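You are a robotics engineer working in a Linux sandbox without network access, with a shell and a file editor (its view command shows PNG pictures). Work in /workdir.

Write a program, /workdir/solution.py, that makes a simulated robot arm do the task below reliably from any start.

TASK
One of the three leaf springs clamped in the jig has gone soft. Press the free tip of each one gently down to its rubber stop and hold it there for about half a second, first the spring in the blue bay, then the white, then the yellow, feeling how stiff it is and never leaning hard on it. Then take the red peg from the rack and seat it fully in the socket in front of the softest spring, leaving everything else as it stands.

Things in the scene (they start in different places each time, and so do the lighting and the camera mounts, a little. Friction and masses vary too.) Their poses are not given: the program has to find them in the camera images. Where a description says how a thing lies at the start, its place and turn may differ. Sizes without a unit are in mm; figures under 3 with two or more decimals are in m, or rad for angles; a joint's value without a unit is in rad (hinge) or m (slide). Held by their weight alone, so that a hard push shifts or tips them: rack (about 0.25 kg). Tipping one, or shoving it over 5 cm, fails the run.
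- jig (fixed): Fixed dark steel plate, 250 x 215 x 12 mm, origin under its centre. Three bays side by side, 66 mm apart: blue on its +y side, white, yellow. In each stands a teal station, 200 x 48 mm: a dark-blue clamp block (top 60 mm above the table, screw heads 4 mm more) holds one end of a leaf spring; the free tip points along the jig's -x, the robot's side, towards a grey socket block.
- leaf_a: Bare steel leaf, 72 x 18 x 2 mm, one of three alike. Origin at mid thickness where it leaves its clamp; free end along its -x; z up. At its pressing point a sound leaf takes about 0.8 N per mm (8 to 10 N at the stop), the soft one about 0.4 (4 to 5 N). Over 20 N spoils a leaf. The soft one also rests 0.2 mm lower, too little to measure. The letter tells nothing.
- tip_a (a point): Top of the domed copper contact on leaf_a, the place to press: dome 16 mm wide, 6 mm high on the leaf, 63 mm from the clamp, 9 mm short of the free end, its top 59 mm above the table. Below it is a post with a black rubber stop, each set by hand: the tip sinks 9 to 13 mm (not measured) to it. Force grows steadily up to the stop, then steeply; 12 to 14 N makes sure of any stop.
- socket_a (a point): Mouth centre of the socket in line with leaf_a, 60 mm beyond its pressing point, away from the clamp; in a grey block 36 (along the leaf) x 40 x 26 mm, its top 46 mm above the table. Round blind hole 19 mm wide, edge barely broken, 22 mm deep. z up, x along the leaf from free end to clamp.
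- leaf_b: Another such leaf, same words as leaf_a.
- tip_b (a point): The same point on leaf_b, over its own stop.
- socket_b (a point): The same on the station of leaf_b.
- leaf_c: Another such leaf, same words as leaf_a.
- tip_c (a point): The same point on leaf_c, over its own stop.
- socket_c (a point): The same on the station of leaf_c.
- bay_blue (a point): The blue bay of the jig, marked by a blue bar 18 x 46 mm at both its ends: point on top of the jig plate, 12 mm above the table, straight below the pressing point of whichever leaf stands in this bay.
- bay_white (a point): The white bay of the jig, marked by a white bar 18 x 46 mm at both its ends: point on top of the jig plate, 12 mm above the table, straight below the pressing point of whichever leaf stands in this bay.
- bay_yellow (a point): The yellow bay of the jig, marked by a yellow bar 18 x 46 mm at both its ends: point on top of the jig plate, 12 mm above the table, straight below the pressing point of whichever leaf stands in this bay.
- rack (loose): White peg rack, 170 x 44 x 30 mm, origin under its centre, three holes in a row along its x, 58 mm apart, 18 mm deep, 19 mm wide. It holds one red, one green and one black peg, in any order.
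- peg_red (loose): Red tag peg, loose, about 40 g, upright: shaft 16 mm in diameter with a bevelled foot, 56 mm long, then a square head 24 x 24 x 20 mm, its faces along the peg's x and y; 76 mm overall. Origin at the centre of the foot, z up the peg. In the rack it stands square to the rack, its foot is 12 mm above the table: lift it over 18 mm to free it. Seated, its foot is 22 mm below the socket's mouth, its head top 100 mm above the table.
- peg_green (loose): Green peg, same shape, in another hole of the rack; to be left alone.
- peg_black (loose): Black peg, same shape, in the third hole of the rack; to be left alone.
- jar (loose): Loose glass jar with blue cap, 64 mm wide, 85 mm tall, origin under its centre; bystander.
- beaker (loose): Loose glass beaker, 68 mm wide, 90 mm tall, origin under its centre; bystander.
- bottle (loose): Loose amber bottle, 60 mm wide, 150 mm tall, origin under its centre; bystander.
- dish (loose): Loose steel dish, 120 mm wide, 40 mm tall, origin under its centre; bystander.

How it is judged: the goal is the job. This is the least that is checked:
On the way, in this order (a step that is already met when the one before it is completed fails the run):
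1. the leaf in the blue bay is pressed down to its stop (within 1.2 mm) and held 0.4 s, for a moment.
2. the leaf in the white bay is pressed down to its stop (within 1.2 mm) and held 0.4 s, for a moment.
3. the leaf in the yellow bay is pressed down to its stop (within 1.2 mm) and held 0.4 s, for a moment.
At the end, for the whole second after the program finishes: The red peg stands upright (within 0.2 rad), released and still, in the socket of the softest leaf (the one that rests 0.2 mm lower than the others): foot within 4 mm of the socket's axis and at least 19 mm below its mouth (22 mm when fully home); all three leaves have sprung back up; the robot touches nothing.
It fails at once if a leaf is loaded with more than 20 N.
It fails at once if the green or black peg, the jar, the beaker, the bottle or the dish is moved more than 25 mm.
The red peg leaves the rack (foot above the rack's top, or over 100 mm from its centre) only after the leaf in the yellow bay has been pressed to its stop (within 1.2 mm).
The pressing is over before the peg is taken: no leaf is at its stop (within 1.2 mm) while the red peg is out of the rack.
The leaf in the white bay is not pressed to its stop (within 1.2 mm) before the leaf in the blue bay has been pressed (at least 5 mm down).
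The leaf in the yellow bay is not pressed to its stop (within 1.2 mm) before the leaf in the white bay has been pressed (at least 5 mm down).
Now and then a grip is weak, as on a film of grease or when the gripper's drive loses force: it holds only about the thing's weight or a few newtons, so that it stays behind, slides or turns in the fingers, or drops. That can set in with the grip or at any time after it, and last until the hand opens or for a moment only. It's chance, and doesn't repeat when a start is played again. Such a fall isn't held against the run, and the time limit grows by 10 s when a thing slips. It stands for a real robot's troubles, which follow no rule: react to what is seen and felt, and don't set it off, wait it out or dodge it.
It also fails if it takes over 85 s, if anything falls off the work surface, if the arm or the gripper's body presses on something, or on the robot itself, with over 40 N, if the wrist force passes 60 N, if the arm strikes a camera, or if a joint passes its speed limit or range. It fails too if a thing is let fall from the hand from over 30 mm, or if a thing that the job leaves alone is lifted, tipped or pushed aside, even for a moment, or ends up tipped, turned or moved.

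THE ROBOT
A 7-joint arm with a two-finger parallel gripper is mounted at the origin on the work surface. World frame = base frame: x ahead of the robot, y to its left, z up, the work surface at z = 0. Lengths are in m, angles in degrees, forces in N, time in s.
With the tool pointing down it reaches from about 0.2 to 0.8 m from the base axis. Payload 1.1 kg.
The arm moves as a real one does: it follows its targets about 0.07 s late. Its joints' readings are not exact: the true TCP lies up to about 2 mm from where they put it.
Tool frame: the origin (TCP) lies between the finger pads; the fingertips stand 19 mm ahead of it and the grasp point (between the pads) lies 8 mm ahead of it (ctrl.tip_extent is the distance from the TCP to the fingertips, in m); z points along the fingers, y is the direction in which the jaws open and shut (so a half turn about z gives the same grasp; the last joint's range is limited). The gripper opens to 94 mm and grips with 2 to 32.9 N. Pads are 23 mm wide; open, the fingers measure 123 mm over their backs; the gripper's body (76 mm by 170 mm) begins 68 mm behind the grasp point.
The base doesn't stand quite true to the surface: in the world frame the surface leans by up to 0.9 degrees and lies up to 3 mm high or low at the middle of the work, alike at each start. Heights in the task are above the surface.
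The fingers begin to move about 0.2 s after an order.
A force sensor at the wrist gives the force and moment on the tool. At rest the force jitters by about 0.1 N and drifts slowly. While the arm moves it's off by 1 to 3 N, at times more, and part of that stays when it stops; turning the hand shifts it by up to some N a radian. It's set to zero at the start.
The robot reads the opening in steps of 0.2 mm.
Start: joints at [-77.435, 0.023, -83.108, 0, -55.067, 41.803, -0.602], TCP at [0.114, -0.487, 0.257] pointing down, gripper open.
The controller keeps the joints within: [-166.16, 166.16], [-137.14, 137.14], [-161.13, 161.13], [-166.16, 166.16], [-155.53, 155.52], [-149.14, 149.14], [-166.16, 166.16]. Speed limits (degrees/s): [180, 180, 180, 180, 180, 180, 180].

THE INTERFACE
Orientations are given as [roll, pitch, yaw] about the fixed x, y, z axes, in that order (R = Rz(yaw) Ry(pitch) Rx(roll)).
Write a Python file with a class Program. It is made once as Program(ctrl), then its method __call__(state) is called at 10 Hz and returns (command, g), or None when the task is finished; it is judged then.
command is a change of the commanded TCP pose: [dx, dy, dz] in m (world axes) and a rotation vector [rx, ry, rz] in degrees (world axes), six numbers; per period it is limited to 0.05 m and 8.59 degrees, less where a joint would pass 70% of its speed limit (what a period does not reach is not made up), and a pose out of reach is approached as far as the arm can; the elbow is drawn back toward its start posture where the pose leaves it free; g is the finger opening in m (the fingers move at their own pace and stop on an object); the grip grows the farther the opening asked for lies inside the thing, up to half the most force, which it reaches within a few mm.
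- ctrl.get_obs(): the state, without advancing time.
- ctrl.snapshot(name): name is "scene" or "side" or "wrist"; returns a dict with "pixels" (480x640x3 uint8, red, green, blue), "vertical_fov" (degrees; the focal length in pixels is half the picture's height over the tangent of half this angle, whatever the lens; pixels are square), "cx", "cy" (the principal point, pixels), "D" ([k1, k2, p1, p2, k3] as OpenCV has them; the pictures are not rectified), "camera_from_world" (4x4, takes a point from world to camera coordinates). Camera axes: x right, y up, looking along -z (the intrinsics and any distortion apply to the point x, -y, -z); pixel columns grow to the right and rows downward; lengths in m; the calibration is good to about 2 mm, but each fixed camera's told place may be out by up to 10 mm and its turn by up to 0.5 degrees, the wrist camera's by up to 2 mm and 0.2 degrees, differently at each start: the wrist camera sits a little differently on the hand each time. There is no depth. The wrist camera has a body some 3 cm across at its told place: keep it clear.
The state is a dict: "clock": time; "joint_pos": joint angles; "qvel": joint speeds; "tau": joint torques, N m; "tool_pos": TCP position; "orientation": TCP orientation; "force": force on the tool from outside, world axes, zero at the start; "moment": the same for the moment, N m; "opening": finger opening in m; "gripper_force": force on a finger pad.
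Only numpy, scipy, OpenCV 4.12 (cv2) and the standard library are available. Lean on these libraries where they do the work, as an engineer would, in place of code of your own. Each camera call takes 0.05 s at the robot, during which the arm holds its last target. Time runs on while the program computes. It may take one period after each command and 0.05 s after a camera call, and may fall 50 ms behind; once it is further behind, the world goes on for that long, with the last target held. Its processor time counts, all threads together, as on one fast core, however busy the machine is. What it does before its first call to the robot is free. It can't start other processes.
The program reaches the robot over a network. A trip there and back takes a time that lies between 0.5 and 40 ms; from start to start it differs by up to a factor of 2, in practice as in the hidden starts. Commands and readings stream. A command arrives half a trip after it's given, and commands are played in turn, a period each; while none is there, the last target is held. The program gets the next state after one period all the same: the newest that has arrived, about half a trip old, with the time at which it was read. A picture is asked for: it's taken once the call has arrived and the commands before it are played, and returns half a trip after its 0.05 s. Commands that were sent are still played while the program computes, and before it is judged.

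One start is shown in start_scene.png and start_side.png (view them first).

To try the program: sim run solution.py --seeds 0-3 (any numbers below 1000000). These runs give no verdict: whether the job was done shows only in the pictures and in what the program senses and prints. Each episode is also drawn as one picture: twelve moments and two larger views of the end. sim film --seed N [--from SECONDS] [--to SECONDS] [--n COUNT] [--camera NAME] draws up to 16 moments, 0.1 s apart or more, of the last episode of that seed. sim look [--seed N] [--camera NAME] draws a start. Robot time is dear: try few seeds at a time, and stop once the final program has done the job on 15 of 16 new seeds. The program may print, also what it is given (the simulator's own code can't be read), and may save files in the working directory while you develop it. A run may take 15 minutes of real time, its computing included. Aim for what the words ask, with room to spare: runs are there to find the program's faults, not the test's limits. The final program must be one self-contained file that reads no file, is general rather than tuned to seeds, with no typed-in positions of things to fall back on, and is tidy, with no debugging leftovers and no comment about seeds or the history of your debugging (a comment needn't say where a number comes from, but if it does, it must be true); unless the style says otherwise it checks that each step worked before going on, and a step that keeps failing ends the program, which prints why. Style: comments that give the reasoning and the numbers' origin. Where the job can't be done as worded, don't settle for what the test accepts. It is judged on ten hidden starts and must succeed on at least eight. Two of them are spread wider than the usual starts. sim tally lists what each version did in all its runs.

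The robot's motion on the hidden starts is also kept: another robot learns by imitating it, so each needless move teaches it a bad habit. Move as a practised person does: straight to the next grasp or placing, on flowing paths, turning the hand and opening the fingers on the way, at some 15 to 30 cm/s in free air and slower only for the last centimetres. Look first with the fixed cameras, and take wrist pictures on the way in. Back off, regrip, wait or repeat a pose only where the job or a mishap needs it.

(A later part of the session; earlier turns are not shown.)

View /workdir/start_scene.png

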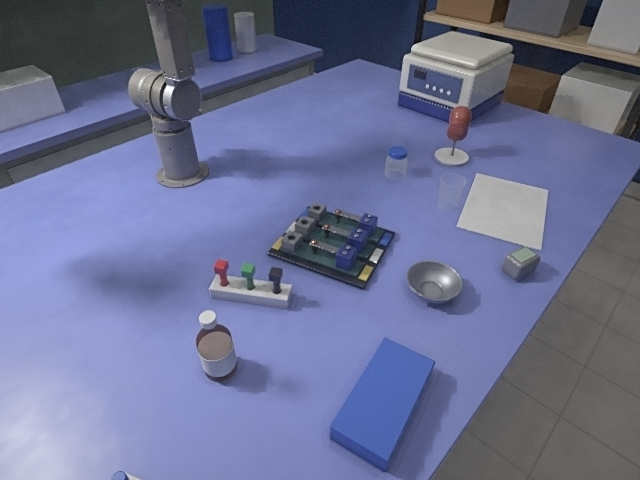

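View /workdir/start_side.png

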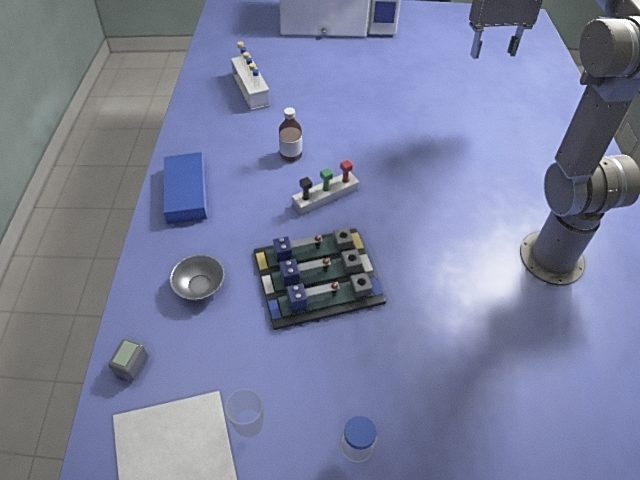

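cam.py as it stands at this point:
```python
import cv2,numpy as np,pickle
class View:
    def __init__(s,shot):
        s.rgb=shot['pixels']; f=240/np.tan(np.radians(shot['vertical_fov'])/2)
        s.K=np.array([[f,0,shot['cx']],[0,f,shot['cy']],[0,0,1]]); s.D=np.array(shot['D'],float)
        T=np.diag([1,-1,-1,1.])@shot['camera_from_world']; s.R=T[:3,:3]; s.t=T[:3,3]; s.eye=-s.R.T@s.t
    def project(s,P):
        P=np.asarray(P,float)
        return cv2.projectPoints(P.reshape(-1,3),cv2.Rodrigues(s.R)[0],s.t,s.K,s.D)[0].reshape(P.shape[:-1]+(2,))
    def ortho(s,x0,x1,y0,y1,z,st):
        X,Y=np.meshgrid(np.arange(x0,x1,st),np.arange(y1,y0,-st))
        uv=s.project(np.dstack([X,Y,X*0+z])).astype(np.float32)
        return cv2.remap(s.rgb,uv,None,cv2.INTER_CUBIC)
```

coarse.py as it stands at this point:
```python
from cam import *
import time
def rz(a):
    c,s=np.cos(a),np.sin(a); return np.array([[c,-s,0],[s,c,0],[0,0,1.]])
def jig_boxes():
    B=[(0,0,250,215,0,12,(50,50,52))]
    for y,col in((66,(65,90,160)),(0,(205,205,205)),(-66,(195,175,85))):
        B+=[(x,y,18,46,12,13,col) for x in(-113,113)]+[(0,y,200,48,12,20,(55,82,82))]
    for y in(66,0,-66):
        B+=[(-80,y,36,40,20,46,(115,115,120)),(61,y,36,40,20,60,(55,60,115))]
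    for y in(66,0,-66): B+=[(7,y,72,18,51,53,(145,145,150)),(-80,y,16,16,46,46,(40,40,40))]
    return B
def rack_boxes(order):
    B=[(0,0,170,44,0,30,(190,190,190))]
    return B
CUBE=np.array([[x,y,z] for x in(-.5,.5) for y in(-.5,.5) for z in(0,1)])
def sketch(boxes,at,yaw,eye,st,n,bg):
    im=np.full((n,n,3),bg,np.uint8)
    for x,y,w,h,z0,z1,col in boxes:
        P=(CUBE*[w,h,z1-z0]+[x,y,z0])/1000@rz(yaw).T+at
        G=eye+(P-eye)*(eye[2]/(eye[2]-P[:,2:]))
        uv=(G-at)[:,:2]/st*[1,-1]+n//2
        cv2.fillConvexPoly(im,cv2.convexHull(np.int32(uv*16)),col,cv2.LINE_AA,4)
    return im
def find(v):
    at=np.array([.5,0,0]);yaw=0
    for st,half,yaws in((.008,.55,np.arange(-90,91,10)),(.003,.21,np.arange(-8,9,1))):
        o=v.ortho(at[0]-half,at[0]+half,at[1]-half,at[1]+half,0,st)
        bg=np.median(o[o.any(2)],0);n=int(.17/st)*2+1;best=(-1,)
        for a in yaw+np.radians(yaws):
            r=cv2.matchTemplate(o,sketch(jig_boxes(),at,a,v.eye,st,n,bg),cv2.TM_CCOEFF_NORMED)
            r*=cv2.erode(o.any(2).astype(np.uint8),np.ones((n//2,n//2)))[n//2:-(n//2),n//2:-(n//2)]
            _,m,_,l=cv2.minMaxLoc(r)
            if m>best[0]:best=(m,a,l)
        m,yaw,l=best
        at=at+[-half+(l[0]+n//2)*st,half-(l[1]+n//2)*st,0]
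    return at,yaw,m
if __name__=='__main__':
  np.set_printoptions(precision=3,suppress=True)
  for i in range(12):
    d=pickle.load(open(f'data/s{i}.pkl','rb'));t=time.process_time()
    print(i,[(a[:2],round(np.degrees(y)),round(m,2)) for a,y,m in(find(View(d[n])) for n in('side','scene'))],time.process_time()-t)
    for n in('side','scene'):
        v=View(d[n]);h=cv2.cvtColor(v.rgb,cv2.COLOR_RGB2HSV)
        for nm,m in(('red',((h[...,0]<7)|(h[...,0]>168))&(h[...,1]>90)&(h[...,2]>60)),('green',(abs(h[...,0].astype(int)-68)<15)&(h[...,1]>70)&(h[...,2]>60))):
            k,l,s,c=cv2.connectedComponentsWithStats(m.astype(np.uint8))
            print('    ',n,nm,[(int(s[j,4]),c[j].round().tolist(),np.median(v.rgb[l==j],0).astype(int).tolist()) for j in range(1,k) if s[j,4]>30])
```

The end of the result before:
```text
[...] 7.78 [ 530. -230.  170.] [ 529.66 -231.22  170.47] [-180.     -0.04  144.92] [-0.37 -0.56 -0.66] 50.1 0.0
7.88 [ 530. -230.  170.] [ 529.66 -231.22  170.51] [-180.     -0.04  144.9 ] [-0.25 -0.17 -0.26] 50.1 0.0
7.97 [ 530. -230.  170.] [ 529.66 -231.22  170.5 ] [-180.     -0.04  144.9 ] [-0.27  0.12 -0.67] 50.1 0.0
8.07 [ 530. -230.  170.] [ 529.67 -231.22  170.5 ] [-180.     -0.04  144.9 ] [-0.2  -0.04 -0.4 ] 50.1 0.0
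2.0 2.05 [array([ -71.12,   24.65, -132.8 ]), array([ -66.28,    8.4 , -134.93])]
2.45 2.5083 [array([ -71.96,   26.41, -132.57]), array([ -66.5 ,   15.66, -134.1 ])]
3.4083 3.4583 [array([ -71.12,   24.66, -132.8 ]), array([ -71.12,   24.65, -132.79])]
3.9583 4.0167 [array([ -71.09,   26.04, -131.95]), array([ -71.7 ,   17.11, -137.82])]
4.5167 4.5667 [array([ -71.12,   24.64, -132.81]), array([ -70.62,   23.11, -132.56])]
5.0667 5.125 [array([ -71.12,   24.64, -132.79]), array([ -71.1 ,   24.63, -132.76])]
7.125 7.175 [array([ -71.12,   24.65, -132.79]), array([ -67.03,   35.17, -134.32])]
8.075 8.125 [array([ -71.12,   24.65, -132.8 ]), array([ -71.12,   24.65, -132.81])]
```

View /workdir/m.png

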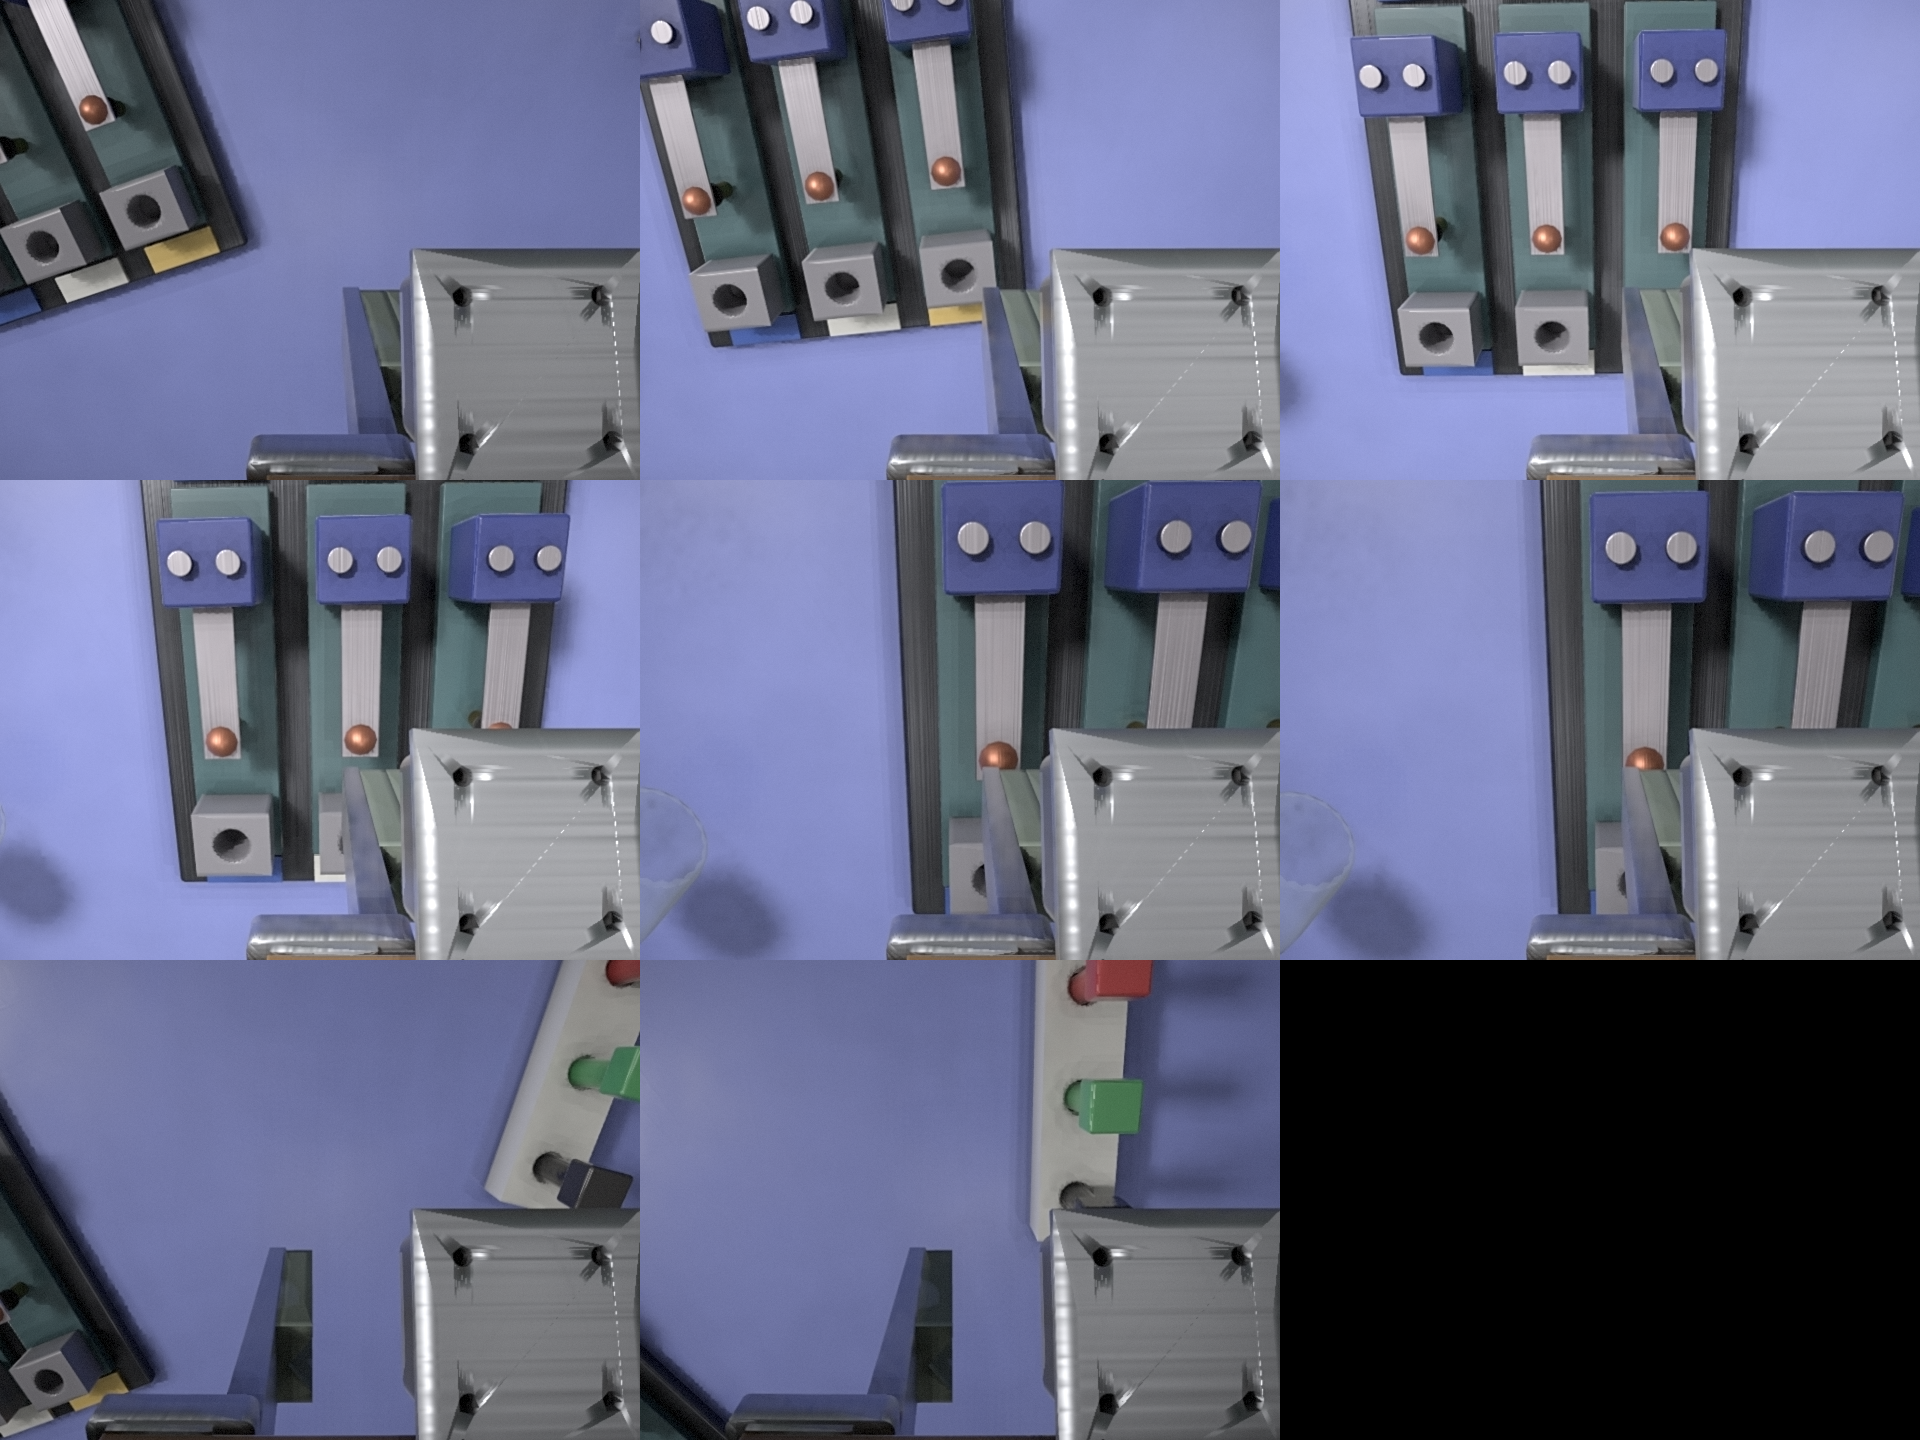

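```bash
cd /workdir; cat > t1.py <<'E'
from cam import *
np.set_printoptions(precision=2,suppress=True,linewidth=200)
L,S=pickle.load(open('data/p1.pkl','rb'))
for sh,a,b,p in S[:4]:
    v=View(sh);f=v.rgb.astype(int)
    m=((f[...,0]-f[...,1]>22)&(f[...,0]-f[...,1]>f[...,1]-f[...,2]-5)).astype(np.uint8)
    out=[]
    for c in cv2.findContours(m,0,1)[0]:
        if cv2.contourArea(c)>300:
            M=cv2.moments(cv2.convexHull(c));q=(M['m10']/M['m00'],M['m01']/M['m00'])
            r=v.R.T@np.append(cv2.undistortPoints(np.float64([[q]]),v.K,v.D)[0,0],1);k=(.054-v.eye[2])/r[2]
            out.append(np.append((v.eye+r*k)[:2]*1e3,2e3*np.sqrt(M['m00']/np.pi)*k/v.K[0,0]))
    print(sorted(out,key=lambda o:o[1]))
a=cv2.resize(S[1][0]['pixels'][140:380,30:430,::-1],None,fx=3,fy=3,interpolation=2)
b=cv2.resize(S[7][0]['pixels'][90:480,140:540,::-1],None,fx=3,fy=3,interpolation=2)[:800]
cv2.imwrite('m.png',np.vstack([a,b]))
E
python3 t1.py
```

View /workdir/m.png

View /workdir/m_w.png

```text
[array([536.25,  82.69,  13.53])]
[array([535.85,  82.28,  14.34]), array([532.43, 148.53,  14.25]), array([529.08, 215.04,  14.  ])]
[array([535.64,  82.07,  14.22]), array([532.28, 148.52,  14.31]), array([528.87, 214.83,  14.33])]
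[array([532.36, 148.36,  14.19]), array([528.92, 214.77,  14.16])]
```

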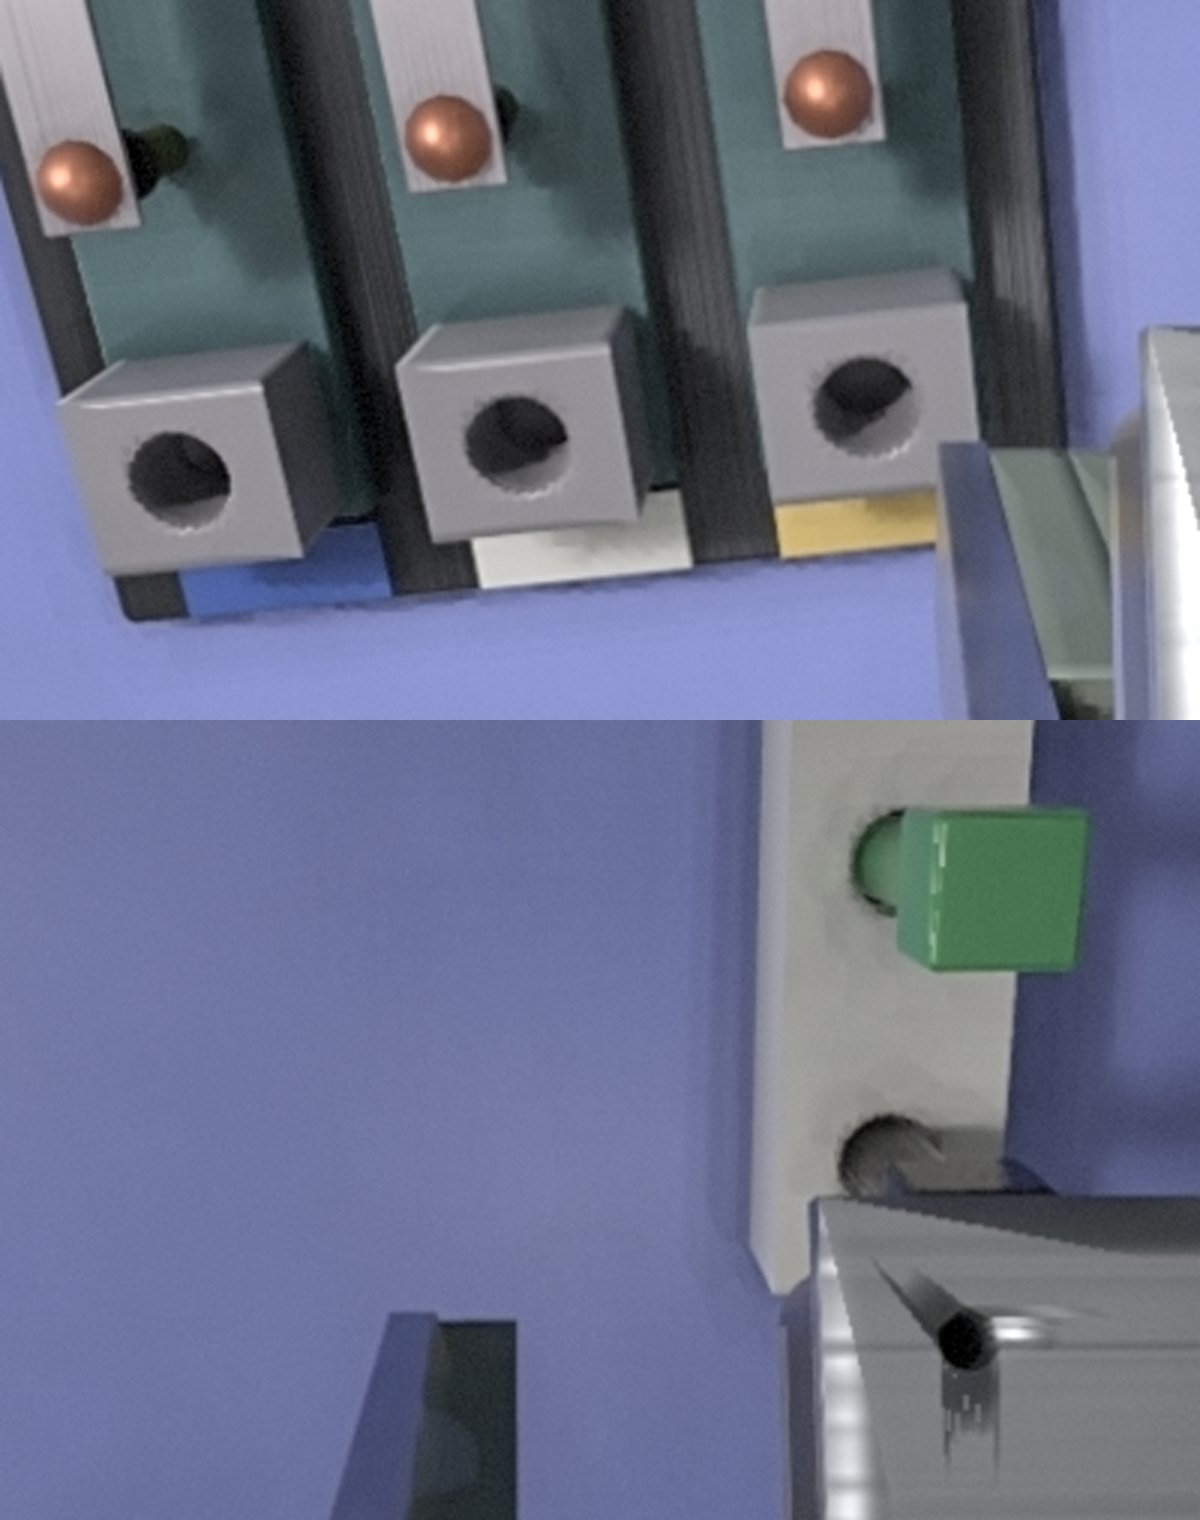

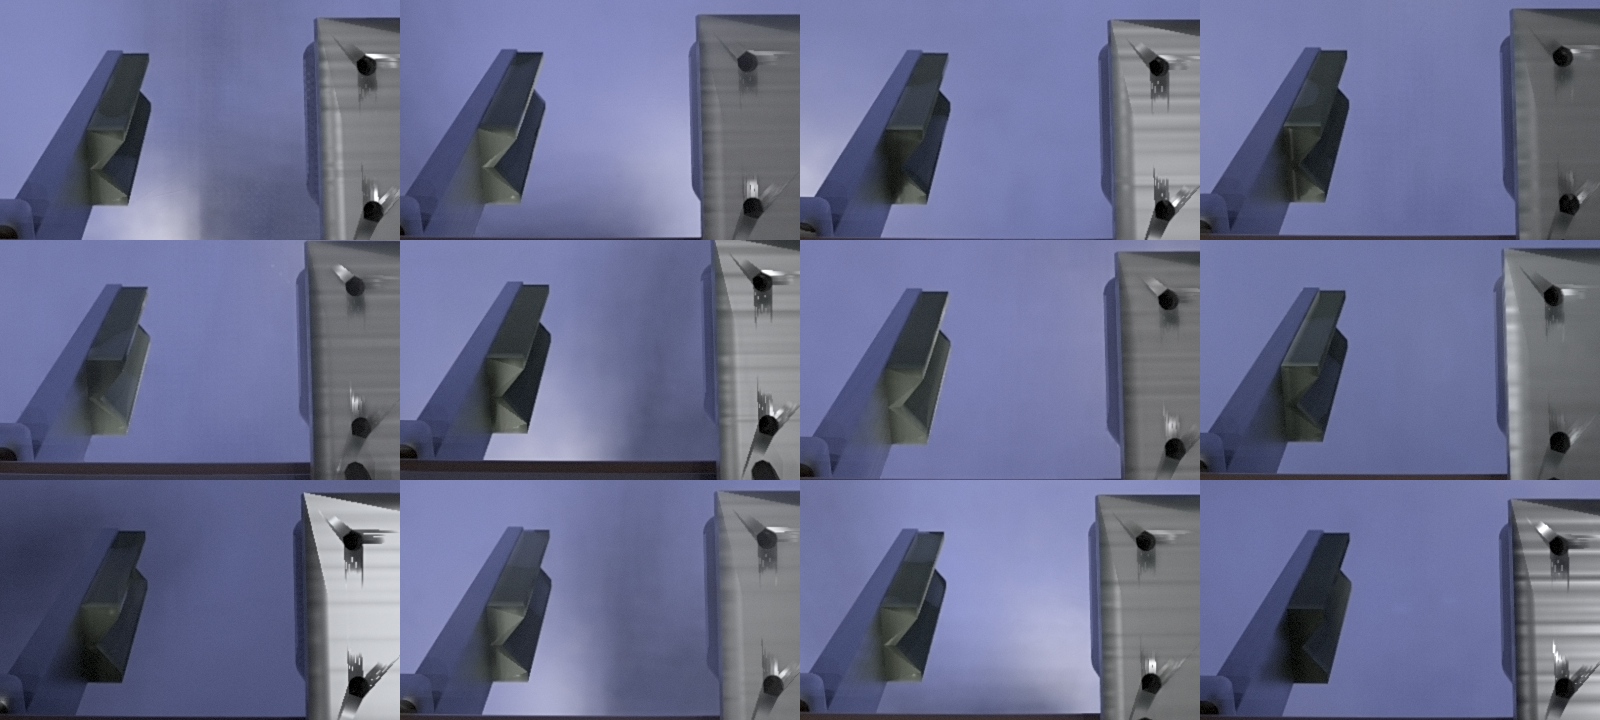

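```bash
cd /workdir; cat > part_vision.py <<'E'
"""Find the soft leaf spring by pressing all three, then seat the red peg in its socket.

The fixed cameras (good to 1 or 2 cm) only say where to go. Everything finer comes from
wrist pictures taken on the way. The jig and the held peg are both measured with the wrist
camera at the same turn of the hand, so its 2 mm mounting error, more than the peg's 1.5 mm
of play in the socket, drops out of their difference.

Lengths are in m, forces in N, angles in rad unless said otherwise.
"""
import cv2
import numpy as np
from scipy.interpolate import CubicHermiteSpline
from scipy.optimize import least_squares
from scipy.spatial.transform import Rotation
from scipy.stats import theilslopes

cv2.setNumThreads(1)  # processor time is charged for all threads together

PERIOD = 0.1
UP = np.array([0.0, 0.0, 1.0])

# Sizes from the task description.
BAYS = ("blue", "white", "yellow")
BAY_Y = np.array([0.066, 0.0, -0.066])
DOME_TOP = 0.059
DOME_WIDTH = 0.016
MOUTH_FROM_DOME = np.array([-0.060, 0.0, -0.013])
SOCKET_DEPTH = 0.022
RACK_PITCH = 0.058
RACK_DEPTH = 0.018
FOOT_IN_RACK = 0.012
HEAD_WIDTH = 0.024
HEAD_CENTRE = 0.066  # above the peg's foot
GRASP_POINT = 0.008  # ahead of the TCP

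# Read off rectified pictures: the domes stand 20 mm on the robot's side of the jig's centre.
DOME_X = -0.020


class Failure(Exception):
    """A step that cannot be made to work; the message says why."""


def turn_z(yaw):
    return Rotation.from_euler("z", yaw)


def box(low, high):
    """The eight corners of an axis-aligned box."""
    return np.array(np.meshgrid(*zip(low, high)), float).reshape(3, -1).T


# ---------------------------------------------------------------------------- pictures

class View:
    """One picture with its calibration, in OpenCV's camera axes."""

    def __init__(self, shot):
        self.rgb = shot["pixels"]
        self.focal = len(self.rgb) / 2 / np.tan(np.radians(shot["vertical_fov"]) / 2)
        self.K = np.array([[self.focal, 0, shot["cx"]], [0, self.focal, shot["cy"]], [0, 0, 1]])
        self.D = np.array(shot["D"], float)
        pose = np.diag([1.0, -1.0, -1.0, 1.0]) @ shot["camera_from_world"]
        self.R, self.t = pose[:3, :3], pose[:3, 3]
        self.eye = -self.R.T @ self.t

    def project(self, points):
        """World points to pixels of the undistorted picture."""
        p = (points @ self.R.T + self.t) @ self.K.T
        return p[..., :2] / p[..., 2:]

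    def undistort(self, pixels):
        pixels = np.array(pixels, float).reshape(-1, 1, 2)
        return cv2.undistortPoints(pixels, self.K, self.D, P=self.K)[:, 0]

    def on_level(self, pixels, z):
        """Where the rays through undistorted pixels cross the height z."""
        rays = np.c_[pixels, np.ones(len(pixels))] @ np.linalg.inv(self.K).T @ self.R
        return self.eye + rays * (z - self.eye[2]) / rays[:, 2:]

    def plan(self, corner, step, count):
        """The picture laid flat on the level of `corner`: columns along x, rows along y.

        What lies outside the picture gets the median colour, which is the table's."""
        plan_to_camera = np.c_[self.R[:, :2] * step, self.R @ corner + self.t]
        maps = cv2.initUndistortRectifyMap(self.K, self.D, np.linalg.inv(plan_to_camera),
                                           np.eye(3), (count, count), cv2.CV_32FC1)
        return cv2.remap(self.rgb, *maps, cv2.INTER_LINEAR, borderValue=self.table_colour())

    def table_colour(self):
        return np.median(self.rgb[::16, ::16], axis=(0, 1)).tolist()


def channels(rgb):
    return cv2.split(cv2.GaussianBlur(rgb.astype(np.float32), (3, 3), 0))


def reddish_outlines(view, copper):
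    """Undistorted outlines of the red patches in a picture, or of the copper ones.

    Both have much more red than green; only copper also has clearly more green than blue.
    Cutting near half the local peak puts the edge in the same place in any light."""
    r, g, b = channels(view.rgb)
    excess = r - g
    mask = (excess > 0.45 * cv2.dilate(excess, np.ones((7, 7)))) & (excess > 6 + 0.12 * r)
    if copper:
        mask &= g - b < excess  # leaves out the yellow bars
    else:
        mask &= g - b < 0.3 * excess
    outlines = []
    for contour in cv2.findContours(np.uint8(mask), cv2.RETR_EXTERNAL, cv2.CHAIN_APPROX_NONE)[0]:
        x, y, w, h = cv2.boundingRect(contour)
        patch = np.s_[y:y + h, x:x + w]
        red, green, blue = view.rgb[patch][mask[patch]].mean(axis=0)
        if len(contour) >= 16 and (green - blue > 0.15 * (red - green)) == copper:
            outlines.append(view.undistort(contour))
    return outlines


# ---------------------------------------------------------------------------- the jig

def jig_boxes():
    """The jig as coloured boxes, lowest first. Places along x, the heights and widths that the
    task leaves open, and the colours are rough readings from pictures (mm, RGB)."""
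    bars = ((65, 90, 160), (205, 205, 205), (195, 175, 85))
    parts = [(0, 0, 250, 215, 0, 12, (50, 50, 52))]
    for y, bar in zip(BAY_Y * 1000, bars):
        parts += [(-113, y, 18, 46, 12, 13, bar), (113, y, 18, 46, 12, 13, bar),
                  (0, y, 200, 48, 12, 20, (55, 82, 82)),      # station
                  (-80, y, 36, 40, 20, 46, (115, 115, 120)),  # socket block
                  (-80, y, 16, 16, 46, 47, (40, 40, 40)),     # socket
                  (7, y, 72, 18, 51, 53, (145, 145, 150)),    # leaf
                  (61, y, 36, 40, 20, 60, (55, 60, 115))]     # clamp block
    return [(box((x - w / 2, y - d / 2, z0), (x + w / 2, y + d / 2, z1)) / 1000, colour)
            for x, y, w, d, z0, z1, colour in sorted(parts, key=lambda part: part[5])]


JIG_BOXES = jig_boxes()


def sketch_jig(view, centre, yaw, step, half):
    """How the jig would look in the view's plan of the table, `half` pixels to each side."""
    image = np.full((2 * half + 1, 2 * half + 1, 3), view.table_colour(), np.uint8)
    turn, eye = turn_z(yaw).as_matrix(), view.eye - centre
    for corners, colour in JIG_BOXES:
        rays = corners @ turn.T - eye
        pixels = (eye - rays * eye[2] / rays[:, 2:])[:, :2] / step + half
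        cv2.fillConvexPoly(image, cv2.convexHull(np.int32(pixels * 16)), colour, cv2.LINE_AA, 4)
    return image


def find_jig(views):
    """The three dome tops and the jig's yaw, roughly, by matching its sketch in the fixed views:
    first all over the reach in front of the robot, then finely round the best match."""
    centre, yaw = np.array([0.5, 0.0, 0.0]), 0.0
    for step, span, turns in ((0.010, 0.65, range(-80, 81, 10)), (0.004, 0.22, range(-8, 9, 2))):
        corner, half = centre - [span, span, 0], round(0.17 / step)
        plans = [view.plan(corner, step, round(2 * span / step)) for view in views]
        matches = []
        for angle in yaw + np.radians(turns):
            scores = [cv2.matchTemplate(plan, sketch_jig(view, centre, angle, step, half),
                                        cv2.TM_CCOEFF_NORMED) for view, plan in zip(views, plans)]
            _, score, _, place = cv2.minMaxLoc(np.mean(scores, axis=0))
            matches.append((score, angle, place))
        score, yaw, place = max(matches)
        centre = corner + np.append(np.add(place, half) * step, 0)
    if score < 0.35:
        raise Failure("the fixed cameras do not show the jig")
    return centre + turn_z(yaw).apply([(DOME_X, y, DOME_TOP) for y in BAY_Y]), yaw


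# A dome's outline is centred about 1 mm above its base, 5 mm below its top.
DOME_OUTLINE_DROP = 0.005


def dome_pixel(view, expected, tolerance):
    """The pixel at the middle of the whole dome seen nearest to `expected`, or None."""
    found = []
    for outline in reddish_outlines(view, copper=True):
        hull = cv2.convexHull(np.float32(outline))
        flat = view.on_level(hull[:, 0], expected[2] - DOME_OUTLINE_DROP)
        middle, sides, _ = cv2.minAreaRect(np.float32(flat[:, :2]))
        miss = np.linalg.norm(middle - expected[:2])
        if miss < tolerance and np.allclose(sides, DOME_WIDTH, atol=0.003):
            m = cv2.moments(hull)
            found.append((miss, m["m10"] / m["m00"], m["m01"] / m["m00"]))
    return min(found)[1:] if found else None


def measure_domes(view, rough):
    """The dome tops and the jig's yaw from a wrist view, or None unless all three are seen.
    Their known spacing gives their distance from the camera, and so their height."""
    pixels = [dome_pixel(view, dome, 0.032) for dome in rough]  # under half a bay
    if None in pixels:
        return None
    domes = view.on_level(np.array(pixels), DOME_TOP - DOME_OUTLINE_DROP)
    across = domes[0] - domes[2]
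    scale = (BAY_Y[0] - BAY_Y[2]) / np.linalg.norm(across)
    if abs(scale - 1) > 0.06 or np.linalg.norm(domes[1] - domes.mean(axis=0)) > 0.002:
        return None
    domes = view.eye + scale * (domes - view.eye) + DOME_OUTLINE_DROP * UP
    return domes, np.arctan2(-across[0], across[1])


# ---------------------------------------------------------------------------- the peg

class Pose:
    """A place and a turn. A peg's place is the centre of its head, where it is held."""

    def __init__(self, place, turn):
        self.place, self.turn = np.array(place, float), turn

    def __mul__(self, other):
        return Pose(self.point(other.place), self.turn * other.turn)

    def inv(self):
        return Pose(-self.turn.inv().apply(self.place), self.turn.inv())

    def point(self, local):
        return self.place + self.turn.apply(local)


def find_peg_in_rack(views):
    """The red peg's rough pose, its x along the rack. It is the red spot at head height with a
    green one a hole or two away, which no other red thing on the bench has."""
    step, count = 0.004, 400  # covers the arm's 0.8 m reach all round
    corner = np.array([-0.8, -0.8, FOOT_IN_RACK + HEAD_CENTRE])

    def spots(strength):
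        strength = cv2.GaussianBlur(np.maximum(strength, 0), (0, 0), 0.4 * HEAD_WIDTH / step)
        peaks = (strength == cv2.dilate(strength, np.ones((11, 11)))) & (strength > 4)
        return [(strength[row, col], corner + [col * step, row * step, 0])
                for row, col in np.argwhere(peaks)]

    sightings = []
    for view in views:
        r, g, b = channels(view.plan(corner, step, count))
        greens = spots(g - np.maximum(r, b))
        pairs = [(redness * greenness, red, green)
                 for redness, red in spots(r - g - np.abs(g - b)) for greenness, green in greens
                 if np.isclose(np.linalg.norm(red - green), (RACK_PITCH, 2 * RACK_PITCH),
                               atol=0.015).any()]
        if pairs:
            sightings.append(max(pairs, key=lambda pair: pair[0]))
    if not sightings:
        raise Failure("the fixed cameras do not show the red peg in its rack")
    best = max(sightings, key=lambda pair: pair[0])
    red, green = np.mean([pair[1:] for pair in sightings
                          if np.linalg.norm(pair[1] - best[1]) < 0.05], axis=0)
    return Pose(red, turn_z(np.arctan2(*(green - red)[1::-1])))


PEG_HEAD = box((-0.012, -0.012, -0.010), (0.012, 0.012, 0.010))
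RING = np.array([(np.cos(a), np.sin(a), 0) for a in np.linspace(0, 2 * np.pi, 20, endpoint=False)])


def outside(pixels, corners):
    """How far pixels lie outside the convex outline of `corners` (negative inside)."""
    hull = corners[cv2.convexHull(np.float32(corners), returnPoints=False)[:, 0]]
    edges = np.roll(hull, -1, axis=0) - hull
    normals = edges[:, ::-1] * (1, -1) / np.linalg.norm(edges, axis=1, keepdims=True)
    return (pixels @ normals.T - (hull * normals).sum(axis=1)).max(axis=1)


class WristView(View):
    """A wrist picture, which also knows where the hand was and what it hides."""

    def __init__(self, shot, hand_from_camera, opening):
        super().__init__(shot)
        self.hand = Pose(self.eye, Rotation.from_matrix(self.R.T)) * hand_from_camera
        self.opening = opening

    def unhidden(self, pixels):
        """As seen in wrist pictures, the gripper's body fills the lower right corner and the
        bottom edge, and one finger shows. The margins allow for the camera's mounting."""
        finger = box((-0.012, self.opening / 2 - 0.003, -0.045),
                     (0.014, self.opening / 2 + 0.018, 0.021))
        col, row = pixels.T
        body = ((col > 385) & (row > 235)) | (row > 420)
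        border = (pixels < 3).any(axis=1) | (col > 636)
        return ~body & ~border & (outside(pixels, self.project(self.hand.point(finger))) > 0)


def fit_peg(views, guess, doubt, sunk=0.0):
    """Fit the peg's silhouette to the red outlines near `guess` in wrist views.

    `doubt` is how far the guess may be off along and about the peg's own axes; `sunk` is the
    length of shaft hidden in a hole. Returns the pose and the share of the outline within
    2 pixels of the silhouette (0 if no peg is seen)."""
    shaft = np.vstack([0.008 * RING - 0.010 * UP, 0.008 * RING + (sunk + 0.001 - HEAD_CENTRE) * UP])
    seen = []
    for view in views:
        reach = view.focal * (0.030 + 2 * max(doubt[:2])) / np.linalg.norm(guess.place - view.eye)
        near = [outline for outline in reddish_outlines(view, copper=False) if len(outline) > 60
                and np.linalg.norm(outline - view.project(guess.place), axis=1).min() < reach]
        if near:
            pixels = np.vstack(near)[::2]
            seen.append((view, pixels[view.unhidden(pixels)]))
    if sum(len(pixels) for _, pixels in seen) < 15:
        return guess, 0.0

    def pose_of(x):
        x = x * doubt
        return guess * Pose(x[:3], Rotation.from_rotvec(x[3:]))

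    def misses(x):
        points = pose_of(x).point(np.vstack([PEG_HEAD, shaft]))
        out = []
        for view, pixels in seen:
            drawn = view.project(points)
            # Outline pixels are the last ones inside the patch, half a pixel short of its edge.
            out.append(np.minimum(outside(pixels, drawn[:8]), outside(pixels, drawn[8:])) + 0.5)
        return np.concatenate(out)

    # Neighbouring outline pixels err together, so the guess is weighted up against them.
    x = np.zeros(6)
    for loss, scale in (("soft_l1", 5.0), ("cauchy", 1.5)):
        x = least_squares(lambda x: np.r_[misses(x), np.tile(x, 9)], x, loss=loss, f_scale=scale,
                          ftol=1e-3, max_nfev=15).x
    return pose_of(x), np.mean(np.abs(misses(x)) < 2)
E
cat > t2.py <<'E'
from part_vision import *
import pickle,time
np.set_printoptions(precision=3,suppress=True,linewidth=200)
for i in range(12):
    d=pickle.load(open(f'data/s{i}.pkl','rb'));V=[View(d[n]) for n in('side','scene')];t=time.process_time()
    j,y=find_jig(V);t1=time.process_time();p=find_peg_in_rack(V);t2=time.process_time()
    print(i,j[1,:2],round(np.degrees(y)),[find_jig([v])[0][1,:2] for v in V],[(q.place[:2],round(q.turn.as_euler('xyz',True)[2])) for q in[find_peg_in_rack([v]) for v in V]],'%.2f %.2f'%(t1-t,t2-t1))
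    if i==3:J=j
L,S=pickle.load(open('data/p1.pkl','rb'))
for s in S[:4]:
    t=time.process_time();print(measure_domes(View(s[0]),J),time.process_time()-t)
E
python3 t2.py
```

```text
0 [0.557 0.158] -18 [array([0.561, 0.152]), array([0.551, 0.164])] [(array([ 0.364, -0.248]), -6), (array([ 0.344, -0.252]), -6)] 0.12 0.02
1 [0.501 0.019] 14 [array([0.497, 0.019]), array([0.499, 0.018])] [(array([ 0.512, -0.232]), 160), (array([ 0.512, -0.228]), 162)] 0.12 0.01
2 [0.495 0.059] -14 [array([0.515, 0.059]), array([0.495, 0.055])] [(array([ 0.564, -0.332]), 153), (array([ 0.544, -0.336]), 154)] 0.12 0.01
3 [0.53  0.145] 4 [array([0.534, 0.143]), array([0.526, 0.149])] [(array([ 0.596, -0.348]), 143), (array([ 0.592, -0.332]), 143)] 0.12 0.01
4 [0.521 0.087] -14 [array([0.531, 0.081]), array([0.515, 0.091])] [(array([ 0.568, -0.272]), -158), (array([ 0.548, -0.268]), -156)] 0.12 0.01
5 [0.58  0.169] -8 [array([0.584, 0.167]), array([0.576, 0.166])] [(array([ 0.516, -0.288]), 4), (array([ 0.508, -0.292]), 8)] 0.12 0.01
6 [0.536 0.147] -4 [array([0.54 , 0.146]), array([0.53 , 0.149])] [(array([ 0.416, -0.136]), -11), (array([ 0.416, -0.136]), -4)] 0.12 0.01
7 [0.57  0.059] -10 [array([0.576, 0.053]), array([0.566, 0.065])] [(array([ 0.596, -0.244]), 12), (array([ 0.584, -0.232]), 12)] 0.12 0.01
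8 [0.494 0.113] 10 [array([0.48 , 0.107]), array([0.5  , 0.113])] [(array([ 0.36 , -0.296]), -20), (array([ 0.38 , -0.276]), -19)] 0.12 0.01
9 [0.55  0.081] 10 [array([0.554, 0.081]), array([0.54 , 0.077])] [(array([ 0.512, -0.2  ]), 159), (array([ 0.492, -0.212]), 159)] 0.12 0.01
Traceback (most recent call last):
  File "/workdir/t2.py", line 7, in <module>
    print(i,j[1,:2],round(np.degrees(y)),[find_jig([v])[0][1,:2] for v in V],[(q.place[:2],round(q.turn.as_euler('xyz',True)[2])) for q in[find_peg_in_rack([v]) for v in V]],'%.2f %.2f'%(t1-t,t2-t1))
                                                                                                                                           ~~~~~~~~~~~~~~~~^^^^^
  File "/workdir/part_vision.py", line 246, in find_peg_in_rack
    raise Failure("the fixed cameras do not show the red peg in its rack")
part_vision.Failure: the fixed cameras do not show the red peg in its rack
```

```bash
cd /workdir; python3 - <<'E'
s=open('part_vision.py').read()
s=s.replace("greens = spots(g - np.maximum(r, b))","greens = spots(g - np.maximum(r, b - 6))  # the blue table tints things this small").replace("(strength > 4)","(strength > 3)")
open('part_vision.py','w').write(s)
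open('pv_dbg.py','w').write(s.replace("        if pairs:\n","        print('   ',[(round(p[0]),p[1][:2].round(2).tolist()) for p in sorted(pairs,key=lambda p:-p[0])[:3]])\n        if pairs:\n").replace("    if score < 0.35","    print('  jig',round(score,2))\n    if score < 0.35"))
E
python3 t2.py | tail -14; python3 -c "
from pv_dbg import *
import pickle
for i in range(12):
    d=pickle.load(open(f'data/s{i}.pkl','rb'));V=[View(d[n]) for n in('side','scene')];find_jig(V);find_peg_in_rack(V)
v=View(d['wrist']);st=d['st']
h=Pose(st['tool_pos'],Rotation.from_euler('xyz',st['orientation'],degrees=True));print((h.inv()*Pose(v.eye,Rotation.from_matrix(v.R.T))).place)
"
cat > probe2.py <<'E'
import pickle,numpy as np
class Program:
    def __init__(s,ctrl):
        s.c=ctrl;s.gen=s.run();s.g=0;s.pr=False
    def __call__(s,st):
        s.st=st;r=next(s.gen,None)
        np.set_printoptions(precision=2,suppress=True)
        if s.pr:print('%.2f %.1f'%(st['clock'],s.p[2]*1e3),st['tool_pos']*1e3,st['force'],round(st['opening']*1e3,1))
        return r
    def go(s,p,yaw,T):
        p0,y0=s.p.copy(),s.yaw;n=round(T*10)
        for i in range(1,n+1):
            u=i/n;u=u*u*(3-2*u);q=p0+(np.array(p)-p0)*u;y=y0+(yaw-y0)*u
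            c=[*(q-s.p),0,0,y-s.yaw];s.p,s.yaw=q,y
            yield c,s.g
    def run(s):
        s.p=s.st['tool_pos'].copy();s.yaw=s.st['orientation'][2]
        yield from s.go([.5289,.2146,.13],183,3)
        yield from s.go([.5289,.2146,.085],183,.6)
        s.pr=True
        while s.st['force'][2]<12 and s.p[2]>.05: yield from s.go(s.p-[0,0,.0006],183,.1)
        yield from s.go(s.p,183,.8)
        yield from s.go(s.p+[0,0,.025],183,.6)
E
sim run probe2.py --seeds 3
```

```text
6 [0.536 0.147] -4 [array([0.54 , 0.146]), array([0.53 , 0.149])] [(array([ 0.416, -0.136]), -8), (array([ 0.416, -0.136]), -4)] 0.11 0.01
7 [0.57  0.059] -10 [array([0.576, 0.053]), array([0.566, 0.065])] [(array([ 0.596, -0.244]), 12), (array([ 0.584, -0.232]), 12)] 0.11 0.01
8 [0.494 0.113] 10 [array([0.48 , 0.107]), array([0.5  , 0.113])] [(array([ 0.36 , -0.296]), -18), (array([ 0.38 , -0.276]), -19)] 0.11 0.01
9 [0.55  0.081] 10 [array([0.554, 0.081]), array([0.54 , 0.077])] [(array([ 0.512, -0.2  ]), 159), (array([ 0.492, -0.212]), 159)] 0.11 0.01
10 [0.53  0.126] -12 [array([0.53 , 0.128]), array([0.53, 0.13])] [(array([ 0.404, -0.164]), 20), (array([ 0.4  , -0.164]), 20)] 0.11 0.01
11 [0.475 0.178] -16 [array([0.491, 0.176]), array([0.471, 0.174])] [(array([ 0.452, -0.316]), -34), (array([ 0.432, -0.308]), -34)] 0.11 0.01
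None 0.019520464999999376
(array([[0.529, 0.214, 0.061],
       [0.533, 0.148, 0.061],
       [0.536, 0.082, 0.061]]), np.float64(0.05103057749446658)) 0.00994159700000008
(array([[0.529, 0.214, 0.061],
       [0.533, 0.148, 0.061],
       [0.536, 0.082, 0.061]]), np.float64(0.05033823877533613)) 0.010425107999999739
None 0.009723276999999975
  jig 0.58
    [(823, [0.36, -0.25])]
    [(282, [0.34, -0.25])]
  jig 0.68
    [(886, [0.51, -0.23]), (449, [0.51, -0.19]), (345, [0.51, -0.19])]
    [(442, [0.51, -0.23])]
  jig 0.62
    [(829, [0.56, -0.33])]
    [(751, [0.54, -0.34]), (25, [0.51, -0.03]), (24, [0.51, -0.03])]
  jig 0.76
    [(1198, [0.6, -0.35]), (601, [0.59, -0.3]), (23, [0.53, 0.23])]
    [(1461, [0.59, -0.33])]
  jig 0.64
    [(222, [0.57, -0.27]), (106, [0.57, -0.27]), (30, [0.56, -0.22])]
    [(313, [0.55, -0.27])]
  jig 0.66
    [(939, [0.52, -0.29]), (21, [0.59, 0.24])]
    [(836, [0.51, -0.29]), (155, [0.69, -0.32])]
  jig 0.71
    [(421, [0.42, -0.14]), (263, [0.42, -0.14])]
    [(450, [0.42, -0.14])]
  jig 0.66
    [(481, [0.6, -0.24]), (206, [0.6, -0.2]), (144, [0.6, -0.2])]
    [(1007, [0.58, -0.23])]
  jig 0.67
    [(183, [0.36, -0.3]), (72, [0.36, -0.3]), (16, [0.37, -0.24])]
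    [(727, [0.38, -0.28])]
  jig 0.64
    [(494, [0.51, -0.2])]
    [(1036, [0.49, -0.21])]
  jig 0.67
    [(345, [0.4, -0.16])]
    [(106, [0.4, -0.16])]
  jig 0.67
    [(197, [0.45, -0.32]), (145, [0.45, -0.32]), (41, [0.46, -0.26])]
    [(586, [0.43, -0.31]), (24, [0.48, 0.08]), (21, [0.48, 0.08])]
[-0.07112297  0.02464908 -0.13280484]
seed 3: ran (9.5 s)
  peaks (forces smoothed over 0.04 s; joint_speed as a share of its limit): {'wrist_N': 14.12, 'joint_speed': 0.37}
  printed:
    3.60 84.4 [528.48 214.18  87.25] [-0.97  0.01 -0.55] 0.4
    3.70 83.8 [528.64 214.23  85.09] [-0.72 -0.3  -0.86] 0.4
    3.80 83.2 [529.08 214.42  85.1 ] [-0.51  0.06 -0.55] 0.4
    3.90 82.6 [529.4  214.54  85.13] [-0.62 -0.05 -0.43] 0.4
    4.00 82.0 [529.4  214.54  84.72] [-0.45 -0.22 -0.08] 0.4
    4.10 81.4 [528.87 214.33  83.37] [-0.75 -0.1  -0.12] 0.4
    4.20 80.8 [528.68 214.25  82.48] [-0.1  -0.09 -0.31] 0.4
    4.30 80.2 [528.83 214.31  81.88] [-0.35 -0.07 -0.11] 0.4
    4.40 79.6 [528.96 214.35  81.37] [-0.67 -0.25 -0.08] 0.4
    4.50 79.0 [528.93 214.34  80.79] [-0.94 -0.16 -0.12] 0.4
    4.60 78.4 [528.9  214.33  80.16] [-0.73 -0.28  0.04] 0.4
    4.70 77.8 [528.91 214.35  79.59] [-0.7   0.05  0.12] 0.4
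    4.80 77.2 [528.88 214.33  79.02] [-0.96 -0.03  0.1 ] 0.4
    4.90 76.6 [528.87 214.33  78.54] [-1.39  0.2   0.76] 0.4
    5.00 76.0 [528.86 214.33  78.01] [-1.52 -0.01  0.9 ] 0.4
    5.10 75.4 [528.83 214.33  77.44] [-1.37 -0.24  1.61] 0.4
    5.20 74.8 [528.79 214.32  76.84] [-1.66 -0.01  1.85] 0.4
    5.30 74.2 [528.77 214.3   76.23] [-1.77  0.2   2.19] 0.4
    5.40 73.6 [528.75 214.31  75.63] [-2.    0.17  3.09] 0.4
    5.50 73.0 [528.74 214.32  75.05] [-2.28 -0.07  3.3 ] 0.4
    5.60 72.4 [528.75 214.3   74.44] [-2.3   0.02  3.92] 0.4
    5.70 71.8 [528.74 214.3   73.84] [-2.65  0.25  4.59] 0.4
    5.80 71.2 [528.72 214.32  73.22] [-2.54 -0.09  4.88] 0.4
    5.90 70.6 [528.74 214.32  72.72] [-3.07  0.08  5.31] 0.4
    6.00 70.0 [528.75 214.31  72.24] [-3.25 -0.1   5.56] 0.4
    6.10 69.4 [528.75 214.33  71.75] [-3.02 -0.1   6.14] 0.4
    6.20 68.8 [528.77 214.33  71.23] [-3.26 -0.16  6.78] 0.4
    6.30 68.2 [528.79 214.33  70.76] [-3.37 -0.17  7.28] 0.4
    6.40 67.6 [528.81 214.34  70.25] [-3.24  0.08  7.35] 0.4
    6.50 67.0 [528.82 214.35  69.76] [-3.64 -0.15  8.08] 0.4
    6.60 66.4 [528.86 214.35  69.27] [-3.66 -0.18  8.92] 0.4
    6.70 65.8 [528.88 214.37  69.02] [-4.34 -0.27 10.87] 0.4
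    6.80 65.8 [528.89 214.38  68.82] [-4.81 -0.67 12.29] 0.4
    6.90 65.8 [528.92 214.38  68.74] [-5.16 -0.72 12.97] 0.4
    7.00 65.8 [528.92 214.39  68.73] [-5.18 -0.71 13.1 ] 0.4
    7.10 65.8 [528.93 214.39  68.74] [-5.38 -0.6  13.13] 0.4
    7.20 65.8 [528.92 214.39  68.72] [-5.4  -0.65 13.12] 0.4
    7.30 65.8 [528.94 214.38  68.74] [-5.39 -0.66 13.07] 0.4
    7.40 65.8 [528.92 214.39  68.74] [-5.45 -0.75 13.01] 0.4
    7.50 65.8 [528.94 214.39  68.74] [-5.46 -0.76 13.14] 0.4
    7.60 67.7 [528.94 214.38  68.73] [-5.6  -0.79 13.19] 0.4
    7.70 72.3 [528.93 214.38  68.71] [-5.61 -0.8  13.14] 0.4
    7.80 78.3 [528.94 214.4   68.74] [-5.49 -0.92 13.05] 0.4
    7.90 84.3 [528.77 214.32  69.26] [-1.18  0.3   9.08] 0.4
    8.00 88.9 [528.61 214.26  72.93] [-0.26  0.84  4.91] 0.4
    8.10 90.8 [528.24 214.07  77.84] [1.11 0.21 0.85] 0.4
    8.20 90.8 [526.21 213.27  82.7 ] [-1.27 -0.88 -0.84] 0.4
seed 3 drawn, picture: /workdir/pics/film_14_3.png
1 run
```

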